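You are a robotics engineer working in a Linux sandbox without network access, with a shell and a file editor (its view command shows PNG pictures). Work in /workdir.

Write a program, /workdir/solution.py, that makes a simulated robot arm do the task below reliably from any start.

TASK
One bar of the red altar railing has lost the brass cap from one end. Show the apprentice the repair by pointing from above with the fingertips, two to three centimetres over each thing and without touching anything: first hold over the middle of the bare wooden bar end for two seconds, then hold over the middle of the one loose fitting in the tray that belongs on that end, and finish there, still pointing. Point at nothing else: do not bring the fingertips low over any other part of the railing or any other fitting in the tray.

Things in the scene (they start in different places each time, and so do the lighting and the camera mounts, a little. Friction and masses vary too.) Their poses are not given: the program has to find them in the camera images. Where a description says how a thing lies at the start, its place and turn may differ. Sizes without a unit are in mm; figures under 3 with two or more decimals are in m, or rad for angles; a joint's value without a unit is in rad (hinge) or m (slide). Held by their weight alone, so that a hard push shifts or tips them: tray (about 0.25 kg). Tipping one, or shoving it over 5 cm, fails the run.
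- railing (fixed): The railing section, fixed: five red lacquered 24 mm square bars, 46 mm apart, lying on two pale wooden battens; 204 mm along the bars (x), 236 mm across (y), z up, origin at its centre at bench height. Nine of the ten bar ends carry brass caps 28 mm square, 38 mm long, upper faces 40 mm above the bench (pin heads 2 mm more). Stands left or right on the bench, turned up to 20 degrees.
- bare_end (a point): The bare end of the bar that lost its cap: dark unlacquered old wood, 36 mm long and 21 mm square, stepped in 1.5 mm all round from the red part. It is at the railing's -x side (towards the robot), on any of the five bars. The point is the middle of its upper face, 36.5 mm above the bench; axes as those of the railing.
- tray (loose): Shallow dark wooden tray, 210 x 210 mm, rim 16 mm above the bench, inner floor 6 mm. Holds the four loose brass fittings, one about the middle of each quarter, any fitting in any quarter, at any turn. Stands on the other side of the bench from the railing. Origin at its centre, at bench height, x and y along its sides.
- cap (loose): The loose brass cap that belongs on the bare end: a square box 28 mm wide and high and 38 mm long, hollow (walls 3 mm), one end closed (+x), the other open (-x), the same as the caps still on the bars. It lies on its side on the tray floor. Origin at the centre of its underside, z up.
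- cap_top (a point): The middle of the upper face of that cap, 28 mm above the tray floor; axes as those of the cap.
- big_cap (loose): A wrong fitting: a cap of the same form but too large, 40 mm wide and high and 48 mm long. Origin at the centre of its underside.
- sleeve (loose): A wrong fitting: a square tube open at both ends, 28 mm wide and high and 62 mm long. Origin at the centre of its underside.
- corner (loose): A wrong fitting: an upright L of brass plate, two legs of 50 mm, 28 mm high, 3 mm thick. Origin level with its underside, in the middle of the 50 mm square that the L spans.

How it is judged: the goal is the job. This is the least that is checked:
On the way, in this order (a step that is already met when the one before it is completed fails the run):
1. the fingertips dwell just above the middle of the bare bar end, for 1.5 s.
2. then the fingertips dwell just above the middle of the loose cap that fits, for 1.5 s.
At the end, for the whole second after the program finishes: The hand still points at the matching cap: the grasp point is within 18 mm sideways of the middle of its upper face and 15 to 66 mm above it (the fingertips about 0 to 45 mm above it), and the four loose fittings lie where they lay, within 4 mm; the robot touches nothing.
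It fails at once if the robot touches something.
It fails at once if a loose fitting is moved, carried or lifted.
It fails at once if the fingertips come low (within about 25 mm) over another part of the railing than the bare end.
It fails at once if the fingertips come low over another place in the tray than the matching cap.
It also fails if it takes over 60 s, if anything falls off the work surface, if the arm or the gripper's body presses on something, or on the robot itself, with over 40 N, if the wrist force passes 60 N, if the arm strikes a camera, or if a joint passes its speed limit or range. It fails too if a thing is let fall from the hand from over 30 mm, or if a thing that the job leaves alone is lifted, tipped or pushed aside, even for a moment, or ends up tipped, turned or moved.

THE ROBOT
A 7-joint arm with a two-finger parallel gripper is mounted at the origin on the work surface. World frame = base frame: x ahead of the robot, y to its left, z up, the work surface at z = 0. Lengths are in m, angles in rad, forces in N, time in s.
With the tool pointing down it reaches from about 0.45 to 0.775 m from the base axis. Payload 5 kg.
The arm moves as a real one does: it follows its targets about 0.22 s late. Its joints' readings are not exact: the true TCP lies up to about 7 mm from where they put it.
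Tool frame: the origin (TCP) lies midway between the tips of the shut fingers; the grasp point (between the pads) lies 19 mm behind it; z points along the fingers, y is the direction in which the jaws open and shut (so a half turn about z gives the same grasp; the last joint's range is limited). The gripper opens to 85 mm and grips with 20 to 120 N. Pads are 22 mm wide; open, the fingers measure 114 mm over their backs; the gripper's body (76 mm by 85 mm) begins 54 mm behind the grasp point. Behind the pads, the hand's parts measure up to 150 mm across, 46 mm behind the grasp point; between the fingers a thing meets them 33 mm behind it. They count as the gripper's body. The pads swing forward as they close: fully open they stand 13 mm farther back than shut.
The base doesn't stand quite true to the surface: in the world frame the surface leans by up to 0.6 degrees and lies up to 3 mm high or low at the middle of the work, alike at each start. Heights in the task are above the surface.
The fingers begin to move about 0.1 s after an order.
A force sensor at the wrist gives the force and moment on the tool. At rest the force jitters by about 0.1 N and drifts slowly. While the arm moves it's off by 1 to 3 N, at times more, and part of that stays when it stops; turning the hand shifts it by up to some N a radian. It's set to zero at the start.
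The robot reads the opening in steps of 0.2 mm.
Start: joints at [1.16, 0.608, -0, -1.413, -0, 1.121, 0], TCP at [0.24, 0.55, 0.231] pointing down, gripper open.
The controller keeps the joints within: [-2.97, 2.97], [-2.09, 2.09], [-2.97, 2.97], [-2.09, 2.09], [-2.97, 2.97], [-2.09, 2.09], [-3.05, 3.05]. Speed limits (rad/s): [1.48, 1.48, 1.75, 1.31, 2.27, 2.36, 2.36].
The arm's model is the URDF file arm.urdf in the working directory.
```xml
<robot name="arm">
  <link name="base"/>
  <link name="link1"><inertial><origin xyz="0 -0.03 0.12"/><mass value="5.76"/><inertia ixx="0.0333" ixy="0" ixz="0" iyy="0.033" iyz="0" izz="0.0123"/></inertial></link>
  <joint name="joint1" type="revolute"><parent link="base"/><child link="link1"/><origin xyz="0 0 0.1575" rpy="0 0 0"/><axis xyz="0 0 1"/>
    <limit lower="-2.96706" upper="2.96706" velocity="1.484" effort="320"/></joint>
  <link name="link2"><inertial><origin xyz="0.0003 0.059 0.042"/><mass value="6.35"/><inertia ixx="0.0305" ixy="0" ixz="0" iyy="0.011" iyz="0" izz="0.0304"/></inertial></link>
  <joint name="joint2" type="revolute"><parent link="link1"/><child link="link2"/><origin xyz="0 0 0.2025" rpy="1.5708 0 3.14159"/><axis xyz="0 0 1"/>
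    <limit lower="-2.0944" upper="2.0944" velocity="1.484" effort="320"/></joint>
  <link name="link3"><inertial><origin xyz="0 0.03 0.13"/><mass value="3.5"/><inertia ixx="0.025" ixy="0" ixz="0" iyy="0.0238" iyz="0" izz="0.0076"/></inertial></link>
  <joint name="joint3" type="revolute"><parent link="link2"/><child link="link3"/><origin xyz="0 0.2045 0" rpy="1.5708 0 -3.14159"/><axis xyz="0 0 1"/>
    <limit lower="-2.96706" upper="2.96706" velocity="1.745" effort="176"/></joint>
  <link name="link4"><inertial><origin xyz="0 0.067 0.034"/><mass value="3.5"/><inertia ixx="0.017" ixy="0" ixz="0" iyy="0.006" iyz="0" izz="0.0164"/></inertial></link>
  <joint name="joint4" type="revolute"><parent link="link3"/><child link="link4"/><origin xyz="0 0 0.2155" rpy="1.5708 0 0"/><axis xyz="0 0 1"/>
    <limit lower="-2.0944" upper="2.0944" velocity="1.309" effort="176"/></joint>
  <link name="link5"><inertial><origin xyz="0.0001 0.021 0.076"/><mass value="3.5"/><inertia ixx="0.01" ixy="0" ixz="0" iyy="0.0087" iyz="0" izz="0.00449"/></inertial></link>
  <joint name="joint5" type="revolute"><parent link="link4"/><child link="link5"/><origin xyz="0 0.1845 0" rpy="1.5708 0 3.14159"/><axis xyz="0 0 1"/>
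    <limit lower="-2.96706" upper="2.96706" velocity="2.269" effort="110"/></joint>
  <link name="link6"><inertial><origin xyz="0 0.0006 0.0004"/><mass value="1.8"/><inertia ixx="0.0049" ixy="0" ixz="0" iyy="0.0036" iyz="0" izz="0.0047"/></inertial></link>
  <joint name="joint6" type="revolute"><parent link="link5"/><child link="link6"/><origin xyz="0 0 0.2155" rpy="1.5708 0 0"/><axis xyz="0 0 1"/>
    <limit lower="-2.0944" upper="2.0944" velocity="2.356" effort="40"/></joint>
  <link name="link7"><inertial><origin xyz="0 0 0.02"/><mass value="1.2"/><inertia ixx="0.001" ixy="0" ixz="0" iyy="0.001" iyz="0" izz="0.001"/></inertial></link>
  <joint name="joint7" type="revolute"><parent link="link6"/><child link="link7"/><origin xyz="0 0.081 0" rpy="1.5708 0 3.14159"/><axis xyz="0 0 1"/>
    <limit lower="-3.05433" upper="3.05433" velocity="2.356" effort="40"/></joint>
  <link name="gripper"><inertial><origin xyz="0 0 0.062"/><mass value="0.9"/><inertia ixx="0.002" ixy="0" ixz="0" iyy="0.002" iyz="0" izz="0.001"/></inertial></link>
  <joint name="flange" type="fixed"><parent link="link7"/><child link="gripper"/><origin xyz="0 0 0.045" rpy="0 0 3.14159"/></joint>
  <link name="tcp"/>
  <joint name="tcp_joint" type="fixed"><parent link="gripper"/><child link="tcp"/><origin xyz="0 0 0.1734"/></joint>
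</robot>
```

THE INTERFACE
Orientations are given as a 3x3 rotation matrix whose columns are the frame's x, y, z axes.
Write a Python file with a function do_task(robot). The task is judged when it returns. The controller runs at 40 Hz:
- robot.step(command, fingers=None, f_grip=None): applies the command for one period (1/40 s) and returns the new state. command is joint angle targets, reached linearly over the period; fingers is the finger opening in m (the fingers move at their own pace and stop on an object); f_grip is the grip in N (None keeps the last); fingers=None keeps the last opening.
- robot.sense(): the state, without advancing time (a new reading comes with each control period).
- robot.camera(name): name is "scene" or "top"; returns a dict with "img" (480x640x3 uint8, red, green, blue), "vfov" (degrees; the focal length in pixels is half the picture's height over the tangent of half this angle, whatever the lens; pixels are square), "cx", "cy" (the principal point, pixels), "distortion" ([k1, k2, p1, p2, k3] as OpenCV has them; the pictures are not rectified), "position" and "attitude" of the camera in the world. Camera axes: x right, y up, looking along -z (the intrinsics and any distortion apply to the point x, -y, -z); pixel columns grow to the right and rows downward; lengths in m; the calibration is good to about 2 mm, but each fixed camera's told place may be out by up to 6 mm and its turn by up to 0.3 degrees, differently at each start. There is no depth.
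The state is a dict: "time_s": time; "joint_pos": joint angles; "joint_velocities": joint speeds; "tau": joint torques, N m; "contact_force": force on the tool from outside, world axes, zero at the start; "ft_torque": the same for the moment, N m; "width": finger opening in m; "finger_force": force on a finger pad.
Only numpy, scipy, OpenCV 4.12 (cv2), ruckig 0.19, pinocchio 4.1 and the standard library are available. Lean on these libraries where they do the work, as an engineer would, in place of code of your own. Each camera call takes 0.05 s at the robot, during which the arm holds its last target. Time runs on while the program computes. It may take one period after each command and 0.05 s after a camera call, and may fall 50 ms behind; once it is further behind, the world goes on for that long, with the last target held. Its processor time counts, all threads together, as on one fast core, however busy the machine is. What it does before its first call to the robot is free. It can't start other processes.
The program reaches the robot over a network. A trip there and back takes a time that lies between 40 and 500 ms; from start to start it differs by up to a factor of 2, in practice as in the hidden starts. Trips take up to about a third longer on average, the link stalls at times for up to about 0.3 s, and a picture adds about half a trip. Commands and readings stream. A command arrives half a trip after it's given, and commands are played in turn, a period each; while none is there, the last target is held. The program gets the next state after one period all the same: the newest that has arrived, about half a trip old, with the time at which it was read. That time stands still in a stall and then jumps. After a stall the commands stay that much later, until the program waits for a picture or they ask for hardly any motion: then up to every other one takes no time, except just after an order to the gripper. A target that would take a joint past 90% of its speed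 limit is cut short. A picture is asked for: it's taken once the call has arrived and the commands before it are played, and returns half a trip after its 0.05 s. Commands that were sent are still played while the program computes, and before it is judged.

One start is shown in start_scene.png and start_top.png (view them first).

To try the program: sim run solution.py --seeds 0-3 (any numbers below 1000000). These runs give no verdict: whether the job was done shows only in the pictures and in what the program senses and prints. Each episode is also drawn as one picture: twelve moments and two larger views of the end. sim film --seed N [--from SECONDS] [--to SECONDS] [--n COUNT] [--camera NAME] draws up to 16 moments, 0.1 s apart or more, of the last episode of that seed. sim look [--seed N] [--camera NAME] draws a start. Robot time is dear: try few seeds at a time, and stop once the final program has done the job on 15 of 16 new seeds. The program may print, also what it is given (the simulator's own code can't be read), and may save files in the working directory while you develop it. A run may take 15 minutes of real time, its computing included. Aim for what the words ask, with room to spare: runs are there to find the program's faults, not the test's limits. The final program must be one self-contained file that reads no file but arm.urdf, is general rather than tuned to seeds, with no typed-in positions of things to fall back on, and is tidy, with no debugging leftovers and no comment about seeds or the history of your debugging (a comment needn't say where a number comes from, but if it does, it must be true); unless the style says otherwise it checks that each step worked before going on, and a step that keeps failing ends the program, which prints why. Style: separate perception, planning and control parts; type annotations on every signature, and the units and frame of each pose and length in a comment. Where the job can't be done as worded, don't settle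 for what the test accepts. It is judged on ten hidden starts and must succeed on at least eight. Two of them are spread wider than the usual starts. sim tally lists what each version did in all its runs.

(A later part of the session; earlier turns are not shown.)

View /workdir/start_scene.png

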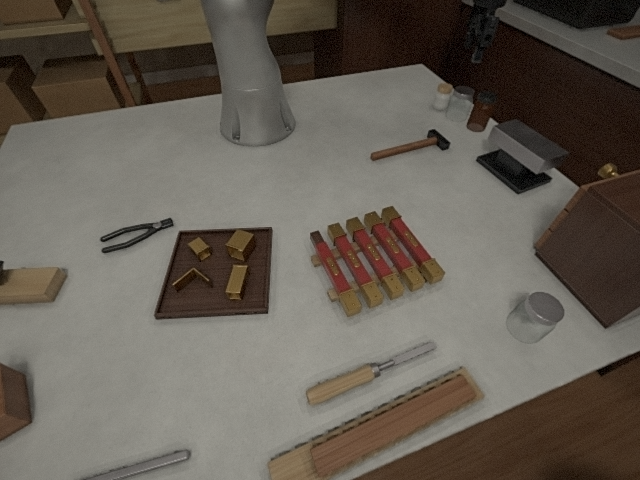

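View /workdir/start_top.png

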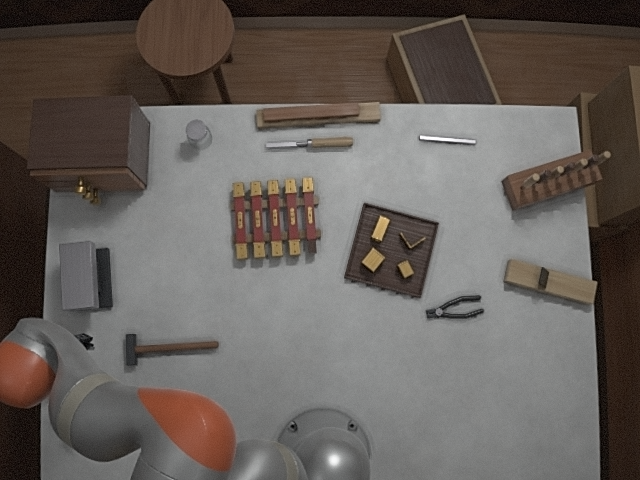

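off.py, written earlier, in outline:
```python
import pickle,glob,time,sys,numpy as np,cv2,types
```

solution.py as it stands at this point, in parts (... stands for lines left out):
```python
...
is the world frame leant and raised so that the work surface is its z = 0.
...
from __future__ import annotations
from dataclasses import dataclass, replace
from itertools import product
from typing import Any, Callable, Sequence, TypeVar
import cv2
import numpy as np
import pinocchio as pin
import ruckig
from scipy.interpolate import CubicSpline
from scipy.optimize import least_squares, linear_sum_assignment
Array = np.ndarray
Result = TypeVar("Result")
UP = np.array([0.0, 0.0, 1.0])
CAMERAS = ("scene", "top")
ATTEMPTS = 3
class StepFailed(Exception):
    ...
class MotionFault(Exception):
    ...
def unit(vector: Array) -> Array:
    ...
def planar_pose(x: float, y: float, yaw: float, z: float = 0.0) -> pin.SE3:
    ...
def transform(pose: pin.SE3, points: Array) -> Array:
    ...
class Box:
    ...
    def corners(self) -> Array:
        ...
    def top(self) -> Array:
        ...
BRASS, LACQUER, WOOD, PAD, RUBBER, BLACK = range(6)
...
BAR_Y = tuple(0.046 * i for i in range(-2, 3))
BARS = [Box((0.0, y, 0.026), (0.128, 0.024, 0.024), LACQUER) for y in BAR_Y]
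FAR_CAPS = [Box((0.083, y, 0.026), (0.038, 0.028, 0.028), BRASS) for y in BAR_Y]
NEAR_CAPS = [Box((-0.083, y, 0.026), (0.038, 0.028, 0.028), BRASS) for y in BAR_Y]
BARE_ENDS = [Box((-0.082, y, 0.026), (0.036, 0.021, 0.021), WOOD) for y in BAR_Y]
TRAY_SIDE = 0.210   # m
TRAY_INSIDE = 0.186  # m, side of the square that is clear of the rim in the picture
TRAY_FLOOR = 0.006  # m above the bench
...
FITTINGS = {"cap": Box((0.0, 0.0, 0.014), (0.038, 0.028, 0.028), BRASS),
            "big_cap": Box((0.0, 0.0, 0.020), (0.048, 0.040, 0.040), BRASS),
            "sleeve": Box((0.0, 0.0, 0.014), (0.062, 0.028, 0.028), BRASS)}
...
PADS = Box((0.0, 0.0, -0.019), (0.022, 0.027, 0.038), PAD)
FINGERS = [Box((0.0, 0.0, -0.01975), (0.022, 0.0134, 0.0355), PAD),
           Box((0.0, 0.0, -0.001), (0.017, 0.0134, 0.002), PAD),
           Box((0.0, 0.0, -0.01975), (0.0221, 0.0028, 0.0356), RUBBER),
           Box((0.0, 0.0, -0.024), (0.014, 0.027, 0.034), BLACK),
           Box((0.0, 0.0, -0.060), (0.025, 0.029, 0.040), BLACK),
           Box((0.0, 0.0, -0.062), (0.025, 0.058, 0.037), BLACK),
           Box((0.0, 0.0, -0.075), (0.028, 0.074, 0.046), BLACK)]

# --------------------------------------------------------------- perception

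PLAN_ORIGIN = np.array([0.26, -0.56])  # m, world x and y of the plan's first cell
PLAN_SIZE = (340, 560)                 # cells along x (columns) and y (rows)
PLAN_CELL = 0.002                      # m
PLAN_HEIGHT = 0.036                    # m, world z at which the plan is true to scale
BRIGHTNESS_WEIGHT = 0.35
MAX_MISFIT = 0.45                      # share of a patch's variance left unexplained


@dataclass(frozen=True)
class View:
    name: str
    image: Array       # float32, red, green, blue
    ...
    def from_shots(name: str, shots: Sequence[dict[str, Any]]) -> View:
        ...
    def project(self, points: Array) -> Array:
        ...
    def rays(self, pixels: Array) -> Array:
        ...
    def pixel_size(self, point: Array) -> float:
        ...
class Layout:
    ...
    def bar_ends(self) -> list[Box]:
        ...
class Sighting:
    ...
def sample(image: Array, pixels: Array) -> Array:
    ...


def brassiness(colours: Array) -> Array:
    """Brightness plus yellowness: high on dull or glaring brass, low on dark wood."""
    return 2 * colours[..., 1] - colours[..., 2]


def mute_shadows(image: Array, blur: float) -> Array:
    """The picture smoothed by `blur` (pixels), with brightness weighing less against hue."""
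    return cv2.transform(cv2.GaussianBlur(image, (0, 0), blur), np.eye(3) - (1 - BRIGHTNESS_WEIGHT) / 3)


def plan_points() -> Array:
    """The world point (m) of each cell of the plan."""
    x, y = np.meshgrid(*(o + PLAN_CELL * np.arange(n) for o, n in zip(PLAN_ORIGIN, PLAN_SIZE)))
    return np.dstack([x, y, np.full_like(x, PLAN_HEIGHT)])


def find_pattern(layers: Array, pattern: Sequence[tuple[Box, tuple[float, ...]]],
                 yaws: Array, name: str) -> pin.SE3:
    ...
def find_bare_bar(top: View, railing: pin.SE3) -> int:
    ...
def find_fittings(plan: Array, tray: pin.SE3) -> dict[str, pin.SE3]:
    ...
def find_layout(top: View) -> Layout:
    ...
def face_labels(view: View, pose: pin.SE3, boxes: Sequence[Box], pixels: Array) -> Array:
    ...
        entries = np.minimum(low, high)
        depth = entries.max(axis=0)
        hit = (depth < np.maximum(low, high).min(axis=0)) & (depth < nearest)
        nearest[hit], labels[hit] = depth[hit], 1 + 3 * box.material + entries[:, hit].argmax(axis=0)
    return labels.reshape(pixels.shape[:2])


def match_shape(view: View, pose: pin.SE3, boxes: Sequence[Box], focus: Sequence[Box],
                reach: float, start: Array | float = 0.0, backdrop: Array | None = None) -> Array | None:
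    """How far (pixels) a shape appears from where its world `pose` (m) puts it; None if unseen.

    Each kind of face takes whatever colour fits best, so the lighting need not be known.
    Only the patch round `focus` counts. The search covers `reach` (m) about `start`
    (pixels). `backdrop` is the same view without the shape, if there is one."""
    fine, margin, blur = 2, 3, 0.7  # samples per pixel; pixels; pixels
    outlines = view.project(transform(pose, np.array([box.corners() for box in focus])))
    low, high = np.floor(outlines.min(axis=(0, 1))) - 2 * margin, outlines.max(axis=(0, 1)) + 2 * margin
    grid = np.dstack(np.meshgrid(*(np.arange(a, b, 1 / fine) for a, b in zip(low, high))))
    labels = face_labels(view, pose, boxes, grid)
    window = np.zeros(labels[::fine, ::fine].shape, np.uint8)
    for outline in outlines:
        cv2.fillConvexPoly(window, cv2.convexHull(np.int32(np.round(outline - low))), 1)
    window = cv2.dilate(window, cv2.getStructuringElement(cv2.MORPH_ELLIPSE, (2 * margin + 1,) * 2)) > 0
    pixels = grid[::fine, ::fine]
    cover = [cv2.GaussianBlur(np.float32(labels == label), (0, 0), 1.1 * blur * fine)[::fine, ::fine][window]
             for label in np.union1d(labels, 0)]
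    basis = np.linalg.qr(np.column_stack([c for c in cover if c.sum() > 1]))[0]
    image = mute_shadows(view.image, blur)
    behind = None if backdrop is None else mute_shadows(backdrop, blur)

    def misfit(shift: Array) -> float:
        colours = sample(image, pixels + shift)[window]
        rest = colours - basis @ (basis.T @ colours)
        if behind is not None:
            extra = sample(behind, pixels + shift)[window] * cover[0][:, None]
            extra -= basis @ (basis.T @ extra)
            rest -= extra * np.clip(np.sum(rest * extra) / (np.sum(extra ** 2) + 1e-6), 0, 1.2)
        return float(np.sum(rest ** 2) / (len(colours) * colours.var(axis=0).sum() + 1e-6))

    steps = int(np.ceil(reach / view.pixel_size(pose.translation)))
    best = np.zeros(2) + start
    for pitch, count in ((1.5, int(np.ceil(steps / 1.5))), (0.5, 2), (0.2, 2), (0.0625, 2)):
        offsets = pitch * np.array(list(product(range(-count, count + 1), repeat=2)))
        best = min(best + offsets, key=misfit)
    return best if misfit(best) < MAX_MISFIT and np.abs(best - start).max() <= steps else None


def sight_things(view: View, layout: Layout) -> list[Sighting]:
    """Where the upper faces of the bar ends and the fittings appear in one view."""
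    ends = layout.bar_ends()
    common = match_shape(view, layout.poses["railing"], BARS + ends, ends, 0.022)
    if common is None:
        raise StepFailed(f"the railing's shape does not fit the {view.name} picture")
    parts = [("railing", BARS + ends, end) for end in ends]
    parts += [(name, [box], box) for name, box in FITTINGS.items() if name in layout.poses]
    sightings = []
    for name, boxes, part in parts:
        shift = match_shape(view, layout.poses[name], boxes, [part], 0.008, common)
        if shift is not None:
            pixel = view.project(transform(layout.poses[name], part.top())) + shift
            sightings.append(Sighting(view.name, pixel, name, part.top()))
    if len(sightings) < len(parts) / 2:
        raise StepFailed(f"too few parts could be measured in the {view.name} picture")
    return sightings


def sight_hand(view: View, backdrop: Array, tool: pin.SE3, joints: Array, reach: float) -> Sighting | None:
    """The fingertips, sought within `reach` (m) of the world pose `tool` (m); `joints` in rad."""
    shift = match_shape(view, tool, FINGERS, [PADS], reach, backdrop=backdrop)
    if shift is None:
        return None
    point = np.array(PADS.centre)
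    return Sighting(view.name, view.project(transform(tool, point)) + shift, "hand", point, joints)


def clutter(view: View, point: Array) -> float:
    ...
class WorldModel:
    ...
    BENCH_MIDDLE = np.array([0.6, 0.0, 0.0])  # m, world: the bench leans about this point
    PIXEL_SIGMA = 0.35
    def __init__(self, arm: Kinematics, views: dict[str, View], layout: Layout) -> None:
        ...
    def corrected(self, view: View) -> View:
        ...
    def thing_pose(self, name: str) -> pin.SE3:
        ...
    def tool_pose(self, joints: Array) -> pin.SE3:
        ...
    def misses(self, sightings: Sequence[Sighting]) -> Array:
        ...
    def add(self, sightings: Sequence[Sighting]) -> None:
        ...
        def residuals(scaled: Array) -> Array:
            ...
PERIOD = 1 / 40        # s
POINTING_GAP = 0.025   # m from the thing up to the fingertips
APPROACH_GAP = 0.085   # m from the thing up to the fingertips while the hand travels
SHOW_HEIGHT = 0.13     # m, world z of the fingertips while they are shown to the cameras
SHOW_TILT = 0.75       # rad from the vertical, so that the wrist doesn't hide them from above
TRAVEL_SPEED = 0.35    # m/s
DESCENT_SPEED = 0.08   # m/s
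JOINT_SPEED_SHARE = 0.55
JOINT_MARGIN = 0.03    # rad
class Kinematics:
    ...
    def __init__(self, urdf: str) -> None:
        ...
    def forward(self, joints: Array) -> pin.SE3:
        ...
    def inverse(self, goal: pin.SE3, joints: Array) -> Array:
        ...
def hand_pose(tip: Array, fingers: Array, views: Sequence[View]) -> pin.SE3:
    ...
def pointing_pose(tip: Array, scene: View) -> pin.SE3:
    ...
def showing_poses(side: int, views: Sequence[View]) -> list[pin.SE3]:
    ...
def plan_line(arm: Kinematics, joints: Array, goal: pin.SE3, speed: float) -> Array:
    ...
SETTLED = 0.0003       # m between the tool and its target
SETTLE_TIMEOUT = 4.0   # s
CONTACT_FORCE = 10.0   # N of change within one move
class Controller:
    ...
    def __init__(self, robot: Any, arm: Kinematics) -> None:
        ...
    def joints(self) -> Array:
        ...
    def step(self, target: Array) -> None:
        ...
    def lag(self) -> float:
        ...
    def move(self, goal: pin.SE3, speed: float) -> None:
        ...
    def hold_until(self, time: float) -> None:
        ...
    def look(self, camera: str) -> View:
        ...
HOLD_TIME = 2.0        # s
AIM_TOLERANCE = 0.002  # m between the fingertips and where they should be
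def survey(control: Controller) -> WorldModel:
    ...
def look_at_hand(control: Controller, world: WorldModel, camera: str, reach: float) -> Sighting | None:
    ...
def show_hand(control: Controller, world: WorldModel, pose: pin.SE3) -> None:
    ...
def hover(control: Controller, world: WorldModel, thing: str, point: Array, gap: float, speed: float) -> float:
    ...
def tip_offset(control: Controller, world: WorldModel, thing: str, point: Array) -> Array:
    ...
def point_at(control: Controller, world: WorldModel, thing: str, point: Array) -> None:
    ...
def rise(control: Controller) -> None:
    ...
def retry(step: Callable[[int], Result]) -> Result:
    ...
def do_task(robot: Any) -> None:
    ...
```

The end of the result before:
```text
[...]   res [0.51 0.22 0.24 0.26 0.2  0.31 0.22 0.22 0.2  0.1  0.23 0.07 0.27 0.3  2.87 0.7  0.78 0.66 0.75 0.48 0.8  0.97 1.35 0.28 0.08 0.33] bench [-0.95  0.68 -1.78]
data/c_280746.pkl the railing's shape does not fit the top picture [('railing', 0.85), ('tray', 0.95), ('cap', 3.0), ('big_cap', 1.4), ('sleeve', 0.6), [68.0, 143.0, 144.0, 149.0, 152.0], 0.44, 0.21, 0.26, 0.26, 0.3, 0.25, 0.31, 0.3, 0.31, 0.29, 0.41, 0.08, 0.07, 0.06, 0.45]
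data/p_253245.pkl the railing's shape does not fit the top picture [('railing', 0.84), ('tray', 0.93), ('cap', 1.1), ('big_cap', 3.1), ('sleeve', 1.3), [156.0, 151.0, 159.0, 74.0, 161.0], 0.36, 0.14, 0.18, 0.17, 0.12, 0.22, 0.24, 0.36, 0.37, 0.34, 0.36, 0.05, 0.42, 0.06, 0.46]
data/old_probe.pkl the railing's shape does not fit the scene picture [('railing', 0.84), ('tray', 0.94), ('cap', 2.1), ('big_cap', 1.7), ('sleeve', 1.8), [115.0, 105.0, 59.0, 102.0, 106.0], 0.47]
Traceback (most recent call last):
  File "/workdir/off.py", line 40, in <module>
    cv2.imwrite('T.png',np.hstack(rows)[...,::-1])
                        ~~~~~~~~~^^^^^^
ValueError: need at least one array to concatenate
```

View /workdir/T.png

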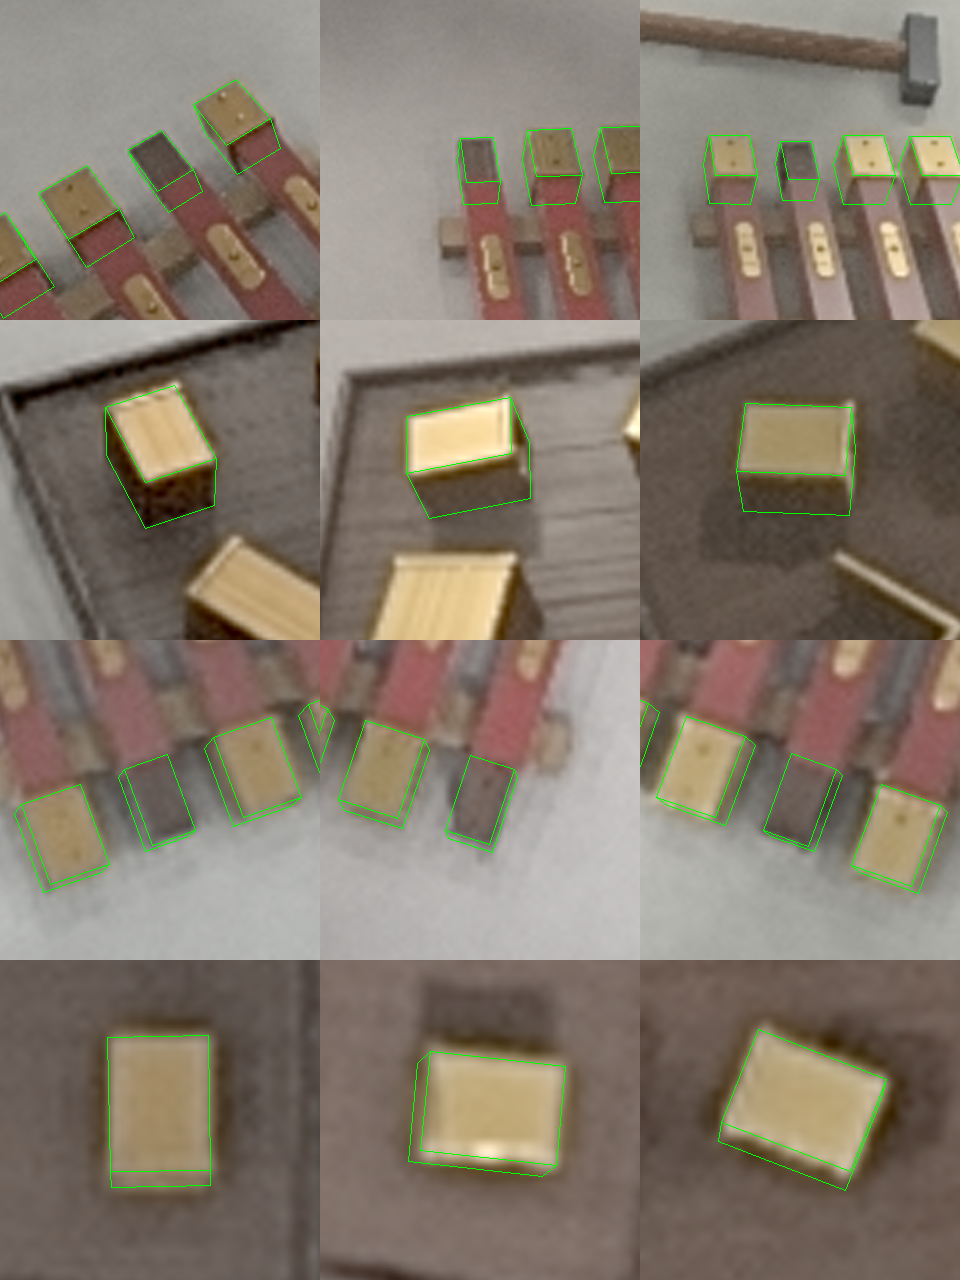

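```bash
cd /workdir; export OMP_NUM_THREADS=1; python3 off.py 0.0 | cut -c1-330;  python3 off.py 0.12 | cut -c1-330
```

```text
data/c_256333.pkl 3 25 [0.92 1.88 0.45] [('railing', 0.83), ('tray', 0.93), ('cap', 2.0), ('big_cap', 4.2), ('sleeve', 2.1), [145.0, 145.0, 144.0, 62.0, 144.0], 0.14, 0.05, 0.05, 0.06, 0.04, 0.05, 0.1, 0.12, 0.12, 0.1, 0.09, 0.06, 0.05, 0.05, 0.11, 0.07, 0.08, 0.07, 0.09, 0.07, 0.06, 0.06, 0.06, 0.06, 0.07, 0.06, 0.04, 0.05]
  res [0.24 0.13 0.25 0.28 0.44 1.02 5.4  0.39 0.36 0.04 0.08 0.06 0.59 0.73 0.47 0.68 0.4  0.41 0.39 0.35 0.31 0.09 0.04 0.1  0.08] bench [-1.76  5.11 -3.17]
data/c_257364.pkl 0 25 [0.82 1.35 0.48] [('railing', 0.84), ('tray', 0.95), ('cap', 3.1), ('big_cap', 3.4), ('sleeve', 1.8), [72.0, 147.0, 142.0, 136.0, 135.0], 0.18, 0.05, 0.05, 0.06, 0.08, 0.09, 0.11, 0.11, 0.11, 0.12, 0.1, 0.07, 0.06, 0.08, 0.09, 0.07, 0.08, 0.08, 0.08, 0.07, 0.07, 0.06, 0.06, 0.06, 0.07, 0.06, 0.06, 0.05]
  res [0.2  0.29 0.31 0.48 0.3  0.07 0.23 0.48 0.32 0.16 0.12 0.15 0.52 0.37 0.53 0.42 0.54 0.06 0.26 0.26 0.34 0.32 0.2  0.13 0.14] bench [-0.88  1.37 -8.68]
data/c_266350.pkl 4 26 [0.8  1.21 0.36] [('railing', 0.85), ('tray', 0.94), ('cap', 2.1), ('big_cap', 1.7), ('sleeve', 2.0), [142.0, 142.0, 141.0, 139.0, 64.0], 0.12, 0.05, 0.05, 0.06, 0.06, 0.05, 0.07, 0.08, 0.09, 0.08, 0.08, 0.08, 0.1, 0.06, 0.08, 0.07, 0.07, 0.07, 0.08, 0.1, 0.06, 0.06, 0.06, 0.06, 0.06, 0.06, 0.06, 0.05]
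  res [0.28 0.29 0.34 0.51 0.17 0.45 0.37 0.32 0.43 0.55 0.18 0.13 0.05 0.38 0.65 0.62 0.68 0.39 0.48 0.55 0.36 0.23 0.24 0.22 0.13 0.06] bench [-0.78  1.75 -9.39]
data/c_267723.pkl 4 26 [0.79 1.19 0.6 ] [('railing', 0.84), ('tray', 0.94), ('cap', 1.4), ('big_cap', 1.7), ('sleeve', 1.4), [150.0, 161.0, 168.0, 179.0, 60.0], 0.17, 0.05, 0.06, 0.06, 0.07, 0.05, 0.1, 0.08, 0.08, 0.09, 0.08, 0.09, 0.07, 0.09, 0.09, 0.07, 0.07, 0.07, 0.07, 0.13, 0.07, 0.06, 0.06, 0.06, 0.06, 0.06, 0.04, 0.05]
  res [0.37 0.36 0.45 0.54 0.34 0.37 0.32 0.24 0.51 0.12 0.11 0.17 0.07 0.59 0.75 0.85 0.86 0.18 0.43 0.46 0.47 0.75 0.39 0.13 0.23 0.06] bench [ -1.99   1.27 -13.3 ]
data/c_273990.pkl 1 26 [0.68 1.22 0.61] [('railing', 0.84), ('tray', 0.93), ('cap', 2.2), ('big_cap', 2.5), ('sleeve', 2.8), [173.0, 68.0, 190.0, 211.0, 228.0], 0.14, 0.06, 0.05, 0.07, 0.08, 0.07, 0.08, 0.08, 0.08, 0.09, 0.07, 0.08, 0.06, 0.07, 0.09, 0.06, 0.06, 0.06, 0.05, 0.06, 0.06, 0.06, 0.05, 0.05, 0.06, 0.06, 0.04, 0.05]
  res [0.5  0.64 0.26 0.34 0.15 0.07 0.2  0.33 0.19 0.05 0.06 0.08 0.11 0.55 0.39 0.39 0.49 0.47 0.21 0.33 0.26 0.33 0.29 0.08 0.09 0.15] bench [ 0.23  0.55 -5.78]
data/c_280746.pkl 0 26 [0.75 1.67 0.48] [('railing', 0.85), ('tray', 0.95), ('cap', 3.0), ('big_cap', 1.4), ('sleeve', 0.6), [68.0, 143.0, 144.0, 149.0, 152.0], 0.12, 0.04, 0.05, 0.04, 0.05, 0.06, 0.08, 0.1, 0.08, 0.08, 0.1, 0.09, 0.07, 0.07, 0.07, 0.06, 0.07, 0.07, 0.06, 0.08, 0.05, 0.06, 0.05, 0.06, 0.06, 0.06, 0.05, 0.05]
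  res [0.23 0.23 0.19 0.14 0.11 1.95 1.99 3.55 3.33 3.48 0.23 0.34 0.44 0.4  0.53 0.38 0.31 0.45 0.19 0.29 0.37 0.58 0.5  0.29 0.54 0.76] bench [ 0.55  1.59 15.19]
data/p_253245.pkl 3 25 [0.71 1.49 0.42] [('railing', 0.84), ('tray', 0.93), ('cap', 1.1), ('big_cap', 3.1), ('sleeve', 1.3), [156.0, 151.0, 159.0, 74.0, 161.0], 0.15, 0.06, 0.05, 0.04, 0.04, 0.06, 0.1, 0.13, 0.1, 0.09, 0.07, 0.09, 0.19, 0.09, 0.09, 0.06, 0.08, 0.09, 0.08, 0.09, 0.06, 0.06, 0.06, 0.07, 0.07, 0.06, 0.07, 0.05]
  res [0.38 0.32 0.18 0.75 0.41 2.38 2.76 2.83 2.95 2.89 0.39 0.37 0.49 0.31 0.23 0.94 0.44 0.21 0.2  0.08 0.3  0.3  0.48 0.   0.45] bench [ 0.81  3.87 24.04]
6 [0.08, 0.05] [ 0.64  0.86 -0.14 -1.14] [-0.01  0.02 -0.03 -0.05] [-0.73 -0.22 -0.14]
the measurements disagree by 4.5 pixels
8 [0.05, 0.04] [-0.06 -0.3  -9.18  8.64] [-0.06 -0.3  -9.18  8.64] [-0.53  0.38 -0.05]
5 [0.1] [ 0.8 -0.3] [ 0.31 -0.15] [ 0.17 -0.65  0.04]
7 [0.1] [-0.36  0.07] [-0.14  0.04] [-0.52 -0.48 -0.24]
9 [0.1] [-0.5  -0.06] [-0.24 -0.05] [-1.12 -0.13 -0.59]
1 [0.11] [ 0.8  -1.74] [ 0.18 -0.5 ] [-1.14 -2.22 -2.25]
2 [0.03] [-0.24 -1.76] [-0.02 -0.13] [-1.44 -1.33 -3.95]
3 [0.04] [-0.2   0.14] [-0.1   0.07] [-1.41 -1.2  -3.92]
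4 [0.03] [-0.26 -0.76] [-0.18 -0.54] [-1.41 -1.12 -4.1 ]
{'joints': array([ 0.36,  3.78, -1.14, -3.36, -4.86,  0.7 , -0.  ]), 'hand': array([-0.05,  0.15, -0.1 ]), 'bench': array([ 0.49,  3.02, 20.2 ]), 'scene': array([-1.53,  0.74, -1.69, -5.95,  0.25, -1.87]), 'top': array([-0.17,  0.48,  1.06,  1.26,  0.14,  0.37]), 'railing': array([-3.33,  1.3 ,  2.37]), 'cap': array([1.45, 0.09,
data/old_probe.pkl 2 26 [0.82 1.39 0.51] [('railing', 0.84), ('tray', 0.94), ('cap', 2.1), ('big_cap', 1.7), ('sleeve', 1.8), [115.0, 105.0, 59.0, 102.0, 106.0], 0.23, 0.06, 0.06, 0.06, 0.09, 0.09, 0.1, 0.1, 0.11, 0.14, 0.1, 0.07, 0.05, 0.06, 0.1, 0.08, 0.08, 0.09, 0.08, 0.08, 0.08, 0.07, 0.06, 0.06, 0.07, 0.06, 0.06, 0.06]
  res [0.41 0.31 0.41 0.2  0.29 0.21 0.08 0.22 0.56 0.27 0.18 0.04 0.12 0.39 0.3  0.46 0.06 0.27 0.1  0.13 0.18 0.25 0.11 0.24 0.06 0.19] bench [ 0.17 -0.19 -8.69]
the measurements disagree by 1.4 pixels
4 [0.08, 0.13] [ 0.94  0.36  2.5  -0.44] [ 0.94  0.36  2.5  -0.44] [0. 0. 0.]
7 [0.13, 0.19] [-0.94  0.5  -0.56 -2.8 ] [-0.55 -0.06 -0.78 -0.29] [-2.61  0.22 -2.45]
2 [0.07, 0.01] [-0.36  0.7 ] [-0.01  0.17] [-1.17 -1.09 -1.66]
the measurements disagree by 2.8 pixels
6 [0.11, 0.01] [0.44 0.3  2.56 5.44] [0.44 0.3  2.56 5.44] [-1.82 -0.16 -1.98]
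1 [0.11] [0.56 0.38] [0.24 0.17] [-1.43 -0.71 -1.81]
3 [0.07] [0.7 0. ] [0.5  0.01] [-1.91 -0.89 -1.8 ]
5 [0.1] [0.44 0.44] [0.24 0.33] [-2.2  -0.99 -1.67]
8 [0.06] [-0.14  0.06] [-0.06  0.03] [-2.47 -0.31 -1.7 ]
9 [0.06] None
10 [0.06] [-1.14  0.28] [-0.64  0.08] [-1.85 -0.64 -1.49]
{'joints': array([ 1.9 ,  0.23, -1.58, -2.94, -2.18, -0.16, -0.  ]), 'hand': array([-0.43, -0.07, -0.34]), 'bench': array([ 1.59, -0.34, -8.26]), 'scene': array([-0.09,  3.56, -2.37,  2.14, -1.09,  1.45]), 'top': array([-2.2 , -1.43,  0.42,  1.49, -0.81,  1.47]), 'railing': array([1.15, 3.46, 8.62]), 'cap': array([ 4.49,  3.23, 
data/c_256333.pkl 3 25 [0.95 1.82 0.44] [('railing', 0.83), ('tray', 0.93), ('cap', 2.0), ('big_cap', 4.2), ('sleeve', 2.1), [145.0, 145.0, 144.0, 62.0, 144.0], 0.18, 0.09, 0.09, 0.08, 0.05, 0.06, 0.13, 0.13, 0.13, 0.11, 0.11, 0.06, 0.05, 0.05, 0.17, 0.15, 0.16, 0.14, 0.29, 0.12, 0.11, 0.12, 0.12, 0.09, 0.1, 0.06, 0.05, 0.05]
  res [0.42 0.28 0.25 0.23 0.39 0.46 0.25 0.18 0.32 0.06 0.08 0.04 0.5  0.9  0.59 0.83 0.25 0.53 0.61 0.65 0.59 0.27 0.06 0.08 0.05] bench [-2.69  4.8  -6.71]
data/c_257364.pkl 0 25 [0.85 1.41 0.51] [('railing', 0.84), ('tray', 0.95), ('cap', 3.1), ('big_cap', 3.4), ('sleeve', 1.8), [72.0, 147.0, 142.0, 136.0, 135.0], 0.22, 0.04, 0.05, 0.07, 0.1, 0.11, 0.17, 0.13, 0.12, 0.13, 0.15, 0.06, 0.06, 0.07, 0.14, 0.15, 0.13, 0.12, 0.12, 0.11, 0.12, 0.09, 0.08, 0.09, 0.1, 0.07, 0.06, 0.06]
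  res [0.33 0.26 0.26 0.48 0.32 0.02 0.25 0.49 0.13 0.11 0.07 0.1  0.38 0.46 0.71 0.54 0.4  0.16 0.36 0.36 0.41 0.45 0.15 0.08 0.09] bench [-1.26  2.04 -6.77]
data/c_266350.pkl 4 26 [0.79 1.32 0.5 ] [('railing', 0.85), ('tray', 0.94), ('cap', 2.1), ('big_cap', 1.7), ('sleeve', 2.0), [142.0, 142.0, 141.0, 139.0, 64.0], 0.2, 0.11, 0.12, 0.15, 0.14, 0.09, 0.08, 0.08, 0.09, 0.09, 0.14, 0.07, 0.07, 0.06, 0.18, 0.16, 0.18, 0.2, 0.2, 0.29, 0.11, 0.12, 0.1, 0.11, 0.16, 0.07, 0.07, 0.06]
  res [0.27 0.27 0.34 0.43 0.18 0.47 0.36 0.38 0.5  0.53 0.15 0.09 0.05 0.51 1.21 1.27 1.38 0.37 0.75 0.76 0.59 0.53 0.22 0.18 0.11 0.05] bench [-1.35  0.81 -6.33]
data/c_267723.pkl 4 26 [0.82 1.3  0.69] [('railing', 0.84), ('tray', 0.94), ('cap', 1.4), ('big_cap', 1.7), ('sleeve', 1.4), [150.0, 161.0, 168.0, 179.0, 60.0], 0.25, 0.11, 0.13, 0.14, 0.13, 0.09, 0.11, 0.08, 0.08, 0.09, 0.15, 0.09, 0.06, 0.09, 0.18, 0.13, 0.16, 0.14, 0.14, 0.33, 0.16, 0.15, 0.14, 0.14, 0.15, 0.06, 0.05, 0.06]
  res [0.51 0.32 0.43 0.44 0.26 0.46 0.38 0.21 0.44 0.12 0.06 0.2  0.16 0.75 0.99 1.   0.95 0.78 0.83 0.81 0.81 1.13 0.42 0.08 0.27 0.17] bench [ -2.62   3.06 -10.54]
data/c_273990.pkl 1 26 [0.8  1.47 0.7 ] [('railing', 0.84), ('tray', 0.93), ('cap', 2.2), ('big_cap', 2.5), ('sleeve', 2.8), [173.0, 68.0, 190.0, 211.0, 228.0], 0.17, 0.07, 0.09, 0.09, 0.1, 0.1, 0.08, 0.07, 0.07, 0.08, 0.1, 0.07, 0.05, 0.06, 0.16, 0.1, 0.19, 0.12, 0.15, 0.16, 0.09, 0.1, 0.09, 0.1, 0.16, 0.06, 0.05, 0.05]
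  res [0.47 0.35 0.25 0.28 0.16 0.07 0.21 0.27 0.15 0.04 0.1  0.07 0.11 0.41 0.34 0.53 0.62 0.35 0.39 0.4  0.33 0.47 0.54 0.12 0.08 0.13] bench [-0.38  1.08 -3.88]
data/c_280746.pkl 0 26 [0.83 1.66 0.45] [('railing', 0.85), ('tray', 0.95), ('cap', 3.0), ('big_cap', 1.4), ('sleeve', 0.6), [68.0, 143.0, 144.0, 149.0, 152.0], 0.18, 0.07, 0.09, 0.09, 0.1, 0.1, 0.12, 0.14, 0.14, 0.14, 0.17, 0.09, 0.07, 0.07, 0.15, 0.11, 0.08, 0.08, 0.08, 0.17, 0.14, 0.15, 0.16, 0.16, 0.14, 0.07, 0.05, 0.05]
  res [0.34 0.49 0.3  0.34 0.26 0.52 0.53 0.54 0.72 5.92 0.08 0.05 0.19 0.31 0.64 0.5  0.58 0.28 0.44 0.64 0.64 0.62 0.33 0.09 0.07 0.26] bench [-1.42 -0.24 -7.92]
data/p_253245.pkl 3 25 [0.91 1.79 0.37] [('railing', 0.84), ('tray', 0.93), ('cap', 1.1), ('big_cap', 3.1), ('sleeve', 1.3), [156.0, 151.0, 159.0, 74.0, 161.0], 0.19, 0.08, 0.08, 0.06, 0.06, 0.09, 0.12, 0.17, 0.17, 0.15, 0.14, 0.08, 0.25, 0.08, 0.17, 0.08, 0.1, 0.11, 0.13, 0.16, 0.12, 0.15, 0.15, 0.15, 0.13, 0.07, 0.07, 0.06]
  res [0.27 0.45 0.26 0.24 0.24 1.04 1.34 4.97 1.11 5.4  0.25 0.2  0.48 0.51 0.51 0.36 0.08 0.22 0.53 0.38 0.48 0.39 0.26 0.   0.24] bench [-0.77  1.69  2.53]
6 [0.08, 0.1] [ 0.7   0.16  0.64 -2.  ] [ 0.14 -0.1   0.23 -0.08] [-1.68  0.23 -1.73]
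8 [0.02, 0.05] [ 0.14  0.14 -0.36 -1.06] [-0.14 -0.02 -0.21 -0.24] [-1.56  0.13 -2.01]
5 [0.1] [ 0.3 -0.2] [ 0.18 -0.12] [-1.3  -0.7  -1.93]
7 [0.1] [ 0.14 -0.14] [ 0.1 -0.1] [-1.42 -0.53 -1.91]
9 [0.09] [ 0.   -0.06] [ 0.   -0.05] [-1.47 -0.4  -1.95]
1 [0.08] [-0.2  -0.86] [-0.05 -0.32] [-0.39 -1.42 -2.7 ]
2 [0.09] [-1.06 -2.64] [-0.09 -0.26] [-0.4   0.12 -5.22]
3 [0.05] [0.24 0.  ] [0.12 0.  ] [-0.43 -0.03 -5.19]
4 [0.16] [ 0.3  -0.94] [ 0.2  -0.69] [-0.43 -0.17 -5.34]
{'joints': array([-0.05,  6.79, -0.28, -1.19, -2.33, -1.31,  0.  ]), 'hand': array([-0.12,  0.08, -0.22]), 'bench': array([-0.39,  1.85,  1.25]), 'scene': array([-0.89,  1.81, -3.74, -5.83,  1.17, -1.94]), 'top': array([-1.05,  0.97, -2.77,  1.14, -0.06, -0.21]), 'railing': array([-2.9 ,  1.75,  7.47]), 'cap': array([ 2.62,  1.3
data/old_probe.pkl 2 26 [0.84 1.47 0.5 ] [('railing', 0.84), ('tray', 0.94), ('cap', 2.1), ('big_cap', 1.7), ('sleeve', 1.8), [115.0, 105.0, 59.0, 102.0, 106.0], 0.29, 0.06, 0.07, 0.09, 0.15, 0.13, 0.12, 0.12, 0.13, 0.16, 0.18, 0.06, 0.06, 0.06, 0.14, 0.1, 0.09, 0.12, 0.11, 0.12, 0.12, 0.11, 0.09, 0.1, 0.11, 0.06, 0.06, 0.06]
  res [0.44 0.3  0.21 0.29 0.37 0.23 0.08 0.44 0.7  0.64 0.16 0.06 0.14 0.38 0.35 0.3  0.13 0.19 0.06 0.17 0.22 0.31 0.14 0.22 0.09 0.23] bench [-0.01 -1.01 -8.2 ]
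4 [0.03, 0.07] [ 1.06  0.5   0.   -1.36] [ 0.17 -0.05  0.21 -0.02] [-1.15 -0.27 -0.75]
7 [0.06, 0.11] [-0.94 -0.14  0.24 -1.  ] [-0.27 -0.19 -0.2  -0.32] [-2.28  0.32 -1.68]
2 [0.04, 0.05] [ 0.36 -0.16  0.   -0.7 ] [ 0.09 -0.13  0.06 -0.24] [-1.51 -1.11 -1.54]
6 [0.04, 0.07] [ 0.7   0.   -0.36 -0.2 ] [ 0.41  0.02 -0.17 -0.07] [-2.32  0.21 -2.12]
1 [0.09] [ 0.5 -0.2] [ 0.28 -0.13] [-1.58 -0.82 -2.16]
3 [0.15] [0.3  0.24] [0.23 0.18] [-2.08 -0.57 -2.01]
5 [0.1] [ 0.14 -0.06] [ 0.11 -0.05] [-2.15 -0.04 -2.03]
8 [0.04] [0.36 0.24] [0.24 0.17] [-2.04  0.43 -1.92]
9 [0.1] None
10 [0.09] [-0.5  -0.56] [-0.32 -0.33] [-1.96 -0.54 -2.65]
{'joints': array([ 1.34,  1.71, -0.36, -3.55, -3.37, -1.52,  0.  ]), 'hand': array([-0.24,  0.03, -0.29]), 'bench': array([ 0.99, -1.28, -8.74]), 'scene': array([-0.27,  2.68, -1.14,  1.23, -0.54,  0.73]), 'top': array([-0.69, -0.63, -1.23,  1.43, -1.83,  1.06]), 'railing': array([0.4 , 3.78, 8.57]), 'cap': array([3.65, 3.64, 0.
```

```bash
cd /workdir; python3 - <<'E'
s=open('solution.py').read()
def R(a,b):
    global s
    assert a in s,a
    s=s.replace(a,b)
a=s.index("def mute_shadows");b=s.index("def plan_points")
s=s[:a]+'''def luma_chroma(image: Array) -> Array:
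    """The picture, lightly smoothed, as brightness and two colour differences."""
    return cv2.cvtColor(cv2.GaussianBlur(image, (0, 0), 0.7), cv2.COLOR_RGB2YCrCb)


'''+s[b:]
a=s.index("def match_shape");b=s.index("    steps = int(")
s=s[:a]+'''def match_shape(view: View, pose: pin.SE3, boxes: Sequence[Box], focus: Sequence[Box], reach: float,
                luma_weight: float, start: Array | float = 0.0, backdrop: Array | None = None) -> Array | None:
    """How far (pixels) a shape appears from where its world `pose` (m) puts it; None if unseen.

    Each kind of face takes whatever colour fits best, so the lighting need not be known;
    a low `luma_weight` discounts shadows. Only the patch round `focus` counts. The search
    covers `reach` (m) about `start` (pixels). `backdrop` is the picture without the shape."""
    fine, margin = 2, 3  # samples per pixel; pixels
    outlines = view.project(transform(pose, np.array([box.corners() for box in focus])))
    low, high = np.floor(outlines.min(axis=(0, 1))) - 2 * margin, outlines.max(axis=(0, 1)) + 2 * margin
    grid = np.dstack(np.meshgrid(*(np.arange(a, b, 1 / fine) for a, b in zip(low, high))))
    labels, pixels = face_labels(view, pose, boxes, grid), grid[::fine, ::fine]
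    window = np.zeros(pixels.shape[:2], np.uint8)
    for outline in outlines:
        cv2.fillConvexPoly(window, cv2.convexHull(np.int32(np.round(outline - low))), 1)
    window = cv2.dilate(window, cv2.getStructuringElement(cv2.MORPH_ELLIPSE, (2 * margin + 1,) * 2)) > 0

    channels = []
    for part, blur, weight in ((slice(0, 1), LUMA_BLUR, luma_weight), (slice(1, 3), CHROMA_BLUR, 1.0)):
        faces = np.union1d(labels, 0)
        cover = np.column_stack([cv2.GaussianBlur(np.float32(labels == face), (0, 0), blur * fine)
                                 [::fine, ::fine][window] for face in faces])
        # Faces of one material are drawn towards one colour, lest a sliver take up a shift.
        alike = np.equal.outer((faces - 1) // 3, (faces - 1) // 3)
        penalty = TIE * (np.eye(len(faces)) - alike / alike.sum(axis=0)) + 1e-3 * np.eye(len(faces))
        channels.append((part, weight, cover, np.linalg.solve(cover.T @ cover + penalty, cover.T)))
    image = luma_chroma(view.image)
    behind = None if backdrop is None else luma_chroma(backdrop)

    def misfit(shift: Array) -> float:
        colours = sample(image, pixels + shift)[window]
        known = None if behind is None else sample(behind, pixels + shift)[window]
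        unexplained, total = 0.0, 1e-6
        for part, weight, cover, solver in channels:
            values = colours[:, part] if known is None else colours[:, part] - cover[:, :1] * known[:, part]
            unexplained += weight * np.sum((values - cover @ (solver @ values)) ** 2)
            total += weight * len(colours) * colours[:, part].var(axis=0).sum()
        return float(unexplained / total)

'''+s[b:]
R("BRIGHTNESS_WEIGHT = 0.35\n","LUMA_BLUR = 0.8                        # pixels\nCHROMA_BLUR = 1.5                      # pixels\nTIE = 2.0\nRAILING_LUMA = 0.02\nOTHER_LUMA = 1.0\n")
R("ends, 0.022)","ends, 0.022, RAILING_LUMA)")
R("[part], 0.008, common)","[part], 0.008, RAILING_LUMA if name == \"railing\" else OTHER_LUMA, common)")
R("reach, backdrop=backdrop)","reach, OTHER_LUMA, backdrop=backdrop)")
open('solution.py','w').write(s)
E
cat > tune.py <<'E'
from off import *
from multiprocessing import Pool
D=[]
for f in sorted(glob.glob('data/c_*'))+glob.glob('data/p_*')+['data/old_probe.pkl']:
    o=pickle.load(open(f,'rb'));d=o if isinstance(o,dict) else o[0][1]
    V={n:S.View.from_shots(n,d[n][:2]) for n in S.CAMERAS};D.append((V,S.find_layout(V['top'])))
def go(p):
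    S.CHROMA_BLUR,S.TIE,S.RAILING_LUMA=p;r={'scene':[],'top':[]};B=[];S.LOG.clear();fail=0
    for V,L in D:
        try:
            sg=[s for v in V.values() for s in S.sight_things(v,L)];W=S.WorldModel(arm,V,L);W.add(sg)
        except S.StepFailed: fail+=1;continue
        for s,m in zip(sg,np.linalg.norm(W.misses(sg),axis=1)):
            if s.thing=='railing':r[s.camera].append(m)
        B.append(W.errors['bench']*1e3)
    return f"{p} f{fail} mis {np.median(S.LOG):.3f} {max(S.LOG)} "+' '.join(f"{len(x)} {np.percentile(x,[50,90,100])}" for x in r.values())+f" {np.mean(B,0)} {np.std(B,0)}"
for l in Pool(4).map(go,eval(sys.argv[1])):print(l)
E
OMP_NUM_THREADS=1 python3 tune.py "[(c,t,w) for c in (1.2,1.6,2.0) for t in (.3,3,30) for w in (.001,.02)]"
```

```text
(1.2, 0.3, 0.001) f0 mis 0.040 0.48 78 [0.32 1.46 5.3 ] 80 [0.32 0.62 0.85] [-0.5   2.12 -4.2 ] [ 1.02  2.28 10.69]
(1.2, 0.3, 0.02) f0 mis 0.080 0.48 79 [0.34 0.57 6.33] 80 [0.48 1.01 1.32] [-1.36  1.77 -7.39] [0.89 2.31 2.28]
(1.2, 3, 0.001) f0 mis 0.040 0.48 78 [0.33 1.39 5.35] 80 [0.33 0.66 0.88] [-0.59  1.85 -3.28] [ 1.02  2.15 10.23]
(1.2, 3, 0.02) f0 mis 0.090 0.48 79 [0.34 0.56 6.36] 80 [0.45 0.9  1.28] [-1.37  1.63 -6.82] [0.87 2.28 1.99]
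(1.2, 30, 0.001) f0 mis 0.060 0.5 78 [0.33 0.77 4.75] 80 [0.41 0.73 1.07] [-0.68  1.44  1.02] [ 0.85  2.09 13.97]
(1.2, 30, 0.02) f0 mis 0.100 0.5 78 [0.33 0.62 6.28] 80 [0.51 0.91 1.27] [-1.32  1.05 -3.58] [0.75 2.39 1.81]
(1.6, 0.3, 0.001) f0 mis 0.030 0.48 77 [0.32 1.44 4.93] 80 [0.26 0.56 0.84] [-0.26  1.88 -4.7 ] [1.06 2.11 9.6 ]
(1.6, 0.3, 0.02) f0 mis 0.070 0.48 78 [0.35 0.7  6.5 ] 80 [0.48 1.1  1.77] [-1.34  1.56 -7.07] [0.98 2.65 3.04]
(1.6, 3, 0.001) f0 mis 0.030 0.48 77 [0.32 1.47 4.96] 80 [0.29 0.61 0.88] [-0.53  1.76 -2.76] [1.06 2.08 9.36]
(1.6, 3, 0.02) f0 mis 0.080 0.48 78 [0.35 0.68 6.52] 80 [0.44 0.98 1.49] [-1.34  1.41 -5.97] [0.89 2.62 2.45]
(1.6, 30, 0.001) f0 mis 0.040 0.5 78 [0.31 0.9  4.71] 80 [0.36 0.75 1.02] [-0.57  1.37  1.24] [ 0.81  2.49 14.33]
(1.6, 30, 0.02) f0 mis 0.090 0.5 78 [0.33 0.65 6.39] 80 [0.46 0.91 1.33] [-1.24  0.99 -3.56] [0.72 2.78 2.14]
(2.0, 0.3, 0.001) f0 mis 0.020 0.48 75 [0.32 1.75 5.05] 80 [0.25 0.55 1.38] [-0.02  1.79 -5.31] [1.08 2.14 9.18]
(2.0, 0.3, 0.02) f0 mis 0.070 0.48 78 [0.37 0.89 6.7 ] 80 [0.51 1.19 1.95] [-1.28  1.36 -6.05] [1.06 2.92 6.72]
(2.0, 3, 0.001) f0 mis 0.020 0.48 74 [0.34 1.85 5.  ] 80 [0.25 0.56 0.85] [-0.4   1.7  -2.07] [1.05 2.53 8.87]
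(2.0, 3, 0.02) f0 mis 0.070 0.48 78 [0.35 0.74 6.71] 80 [0.43 0.99 1.67] [-1.27  1.25 -5.96] [0.9  3.03 2.82]
(2.0, 30, 0.001) f0 mis 0.040 0.5 78 [0.31 1.82 4.87] 80 [0.29 0.66 0.97] [-0.31  1.17  1.84] [ 0.76  2.92 13.43]
(2.0, 30, 0.02) f0 mis 0.090 0.5 78 [0.31 0.67 6.48] 80 [0.41 0.91 1.5 ] [-1.06  0.84 -3.73] [0.69 3.22 2.63]
```

```bash
cd /workdir; cat > v3.py <<'E'
from off import *
S.CHROMA_BLUR,S.TIE,S.RAILING_LUMA=1.4,1,.02;T=[]
for f in ['data/c_280746.pkl','data/p_253245.pkl','data/c_256333.pkl']:
    o=pickle.load(open(f,'rb'));d=o if isinstance(o,dict) else o[0][1]
    V={n:S.View.from_shots(n,d[n][:2]) for n in S.CAMERAS};L=S.find_layout(V['top'])
    sg=[s for v in V.values() for s in S.sight_things(v,L) if not(s.camera=='scene' and s.point[0]>.05)];W=S.WorldModel(arm,V,L);W.add(sg);print(W.errors['bench']*1e3)
    P=W.thing_pose('railing');T.append(tile(W.corrected(V['scene']),P,L.bar_ends(),S.transform(P,np.array([.04,0,.03])),80,660))
cv2.imwrite('T.png',np.hstack(T)[...,::-1])
E
python3 v3.py
```

View /workdir/T.png

```text
[-1.08  3.42  3.93]
[-0.85  3.75  7.61]
[-2.36  4.35  1.54]
```

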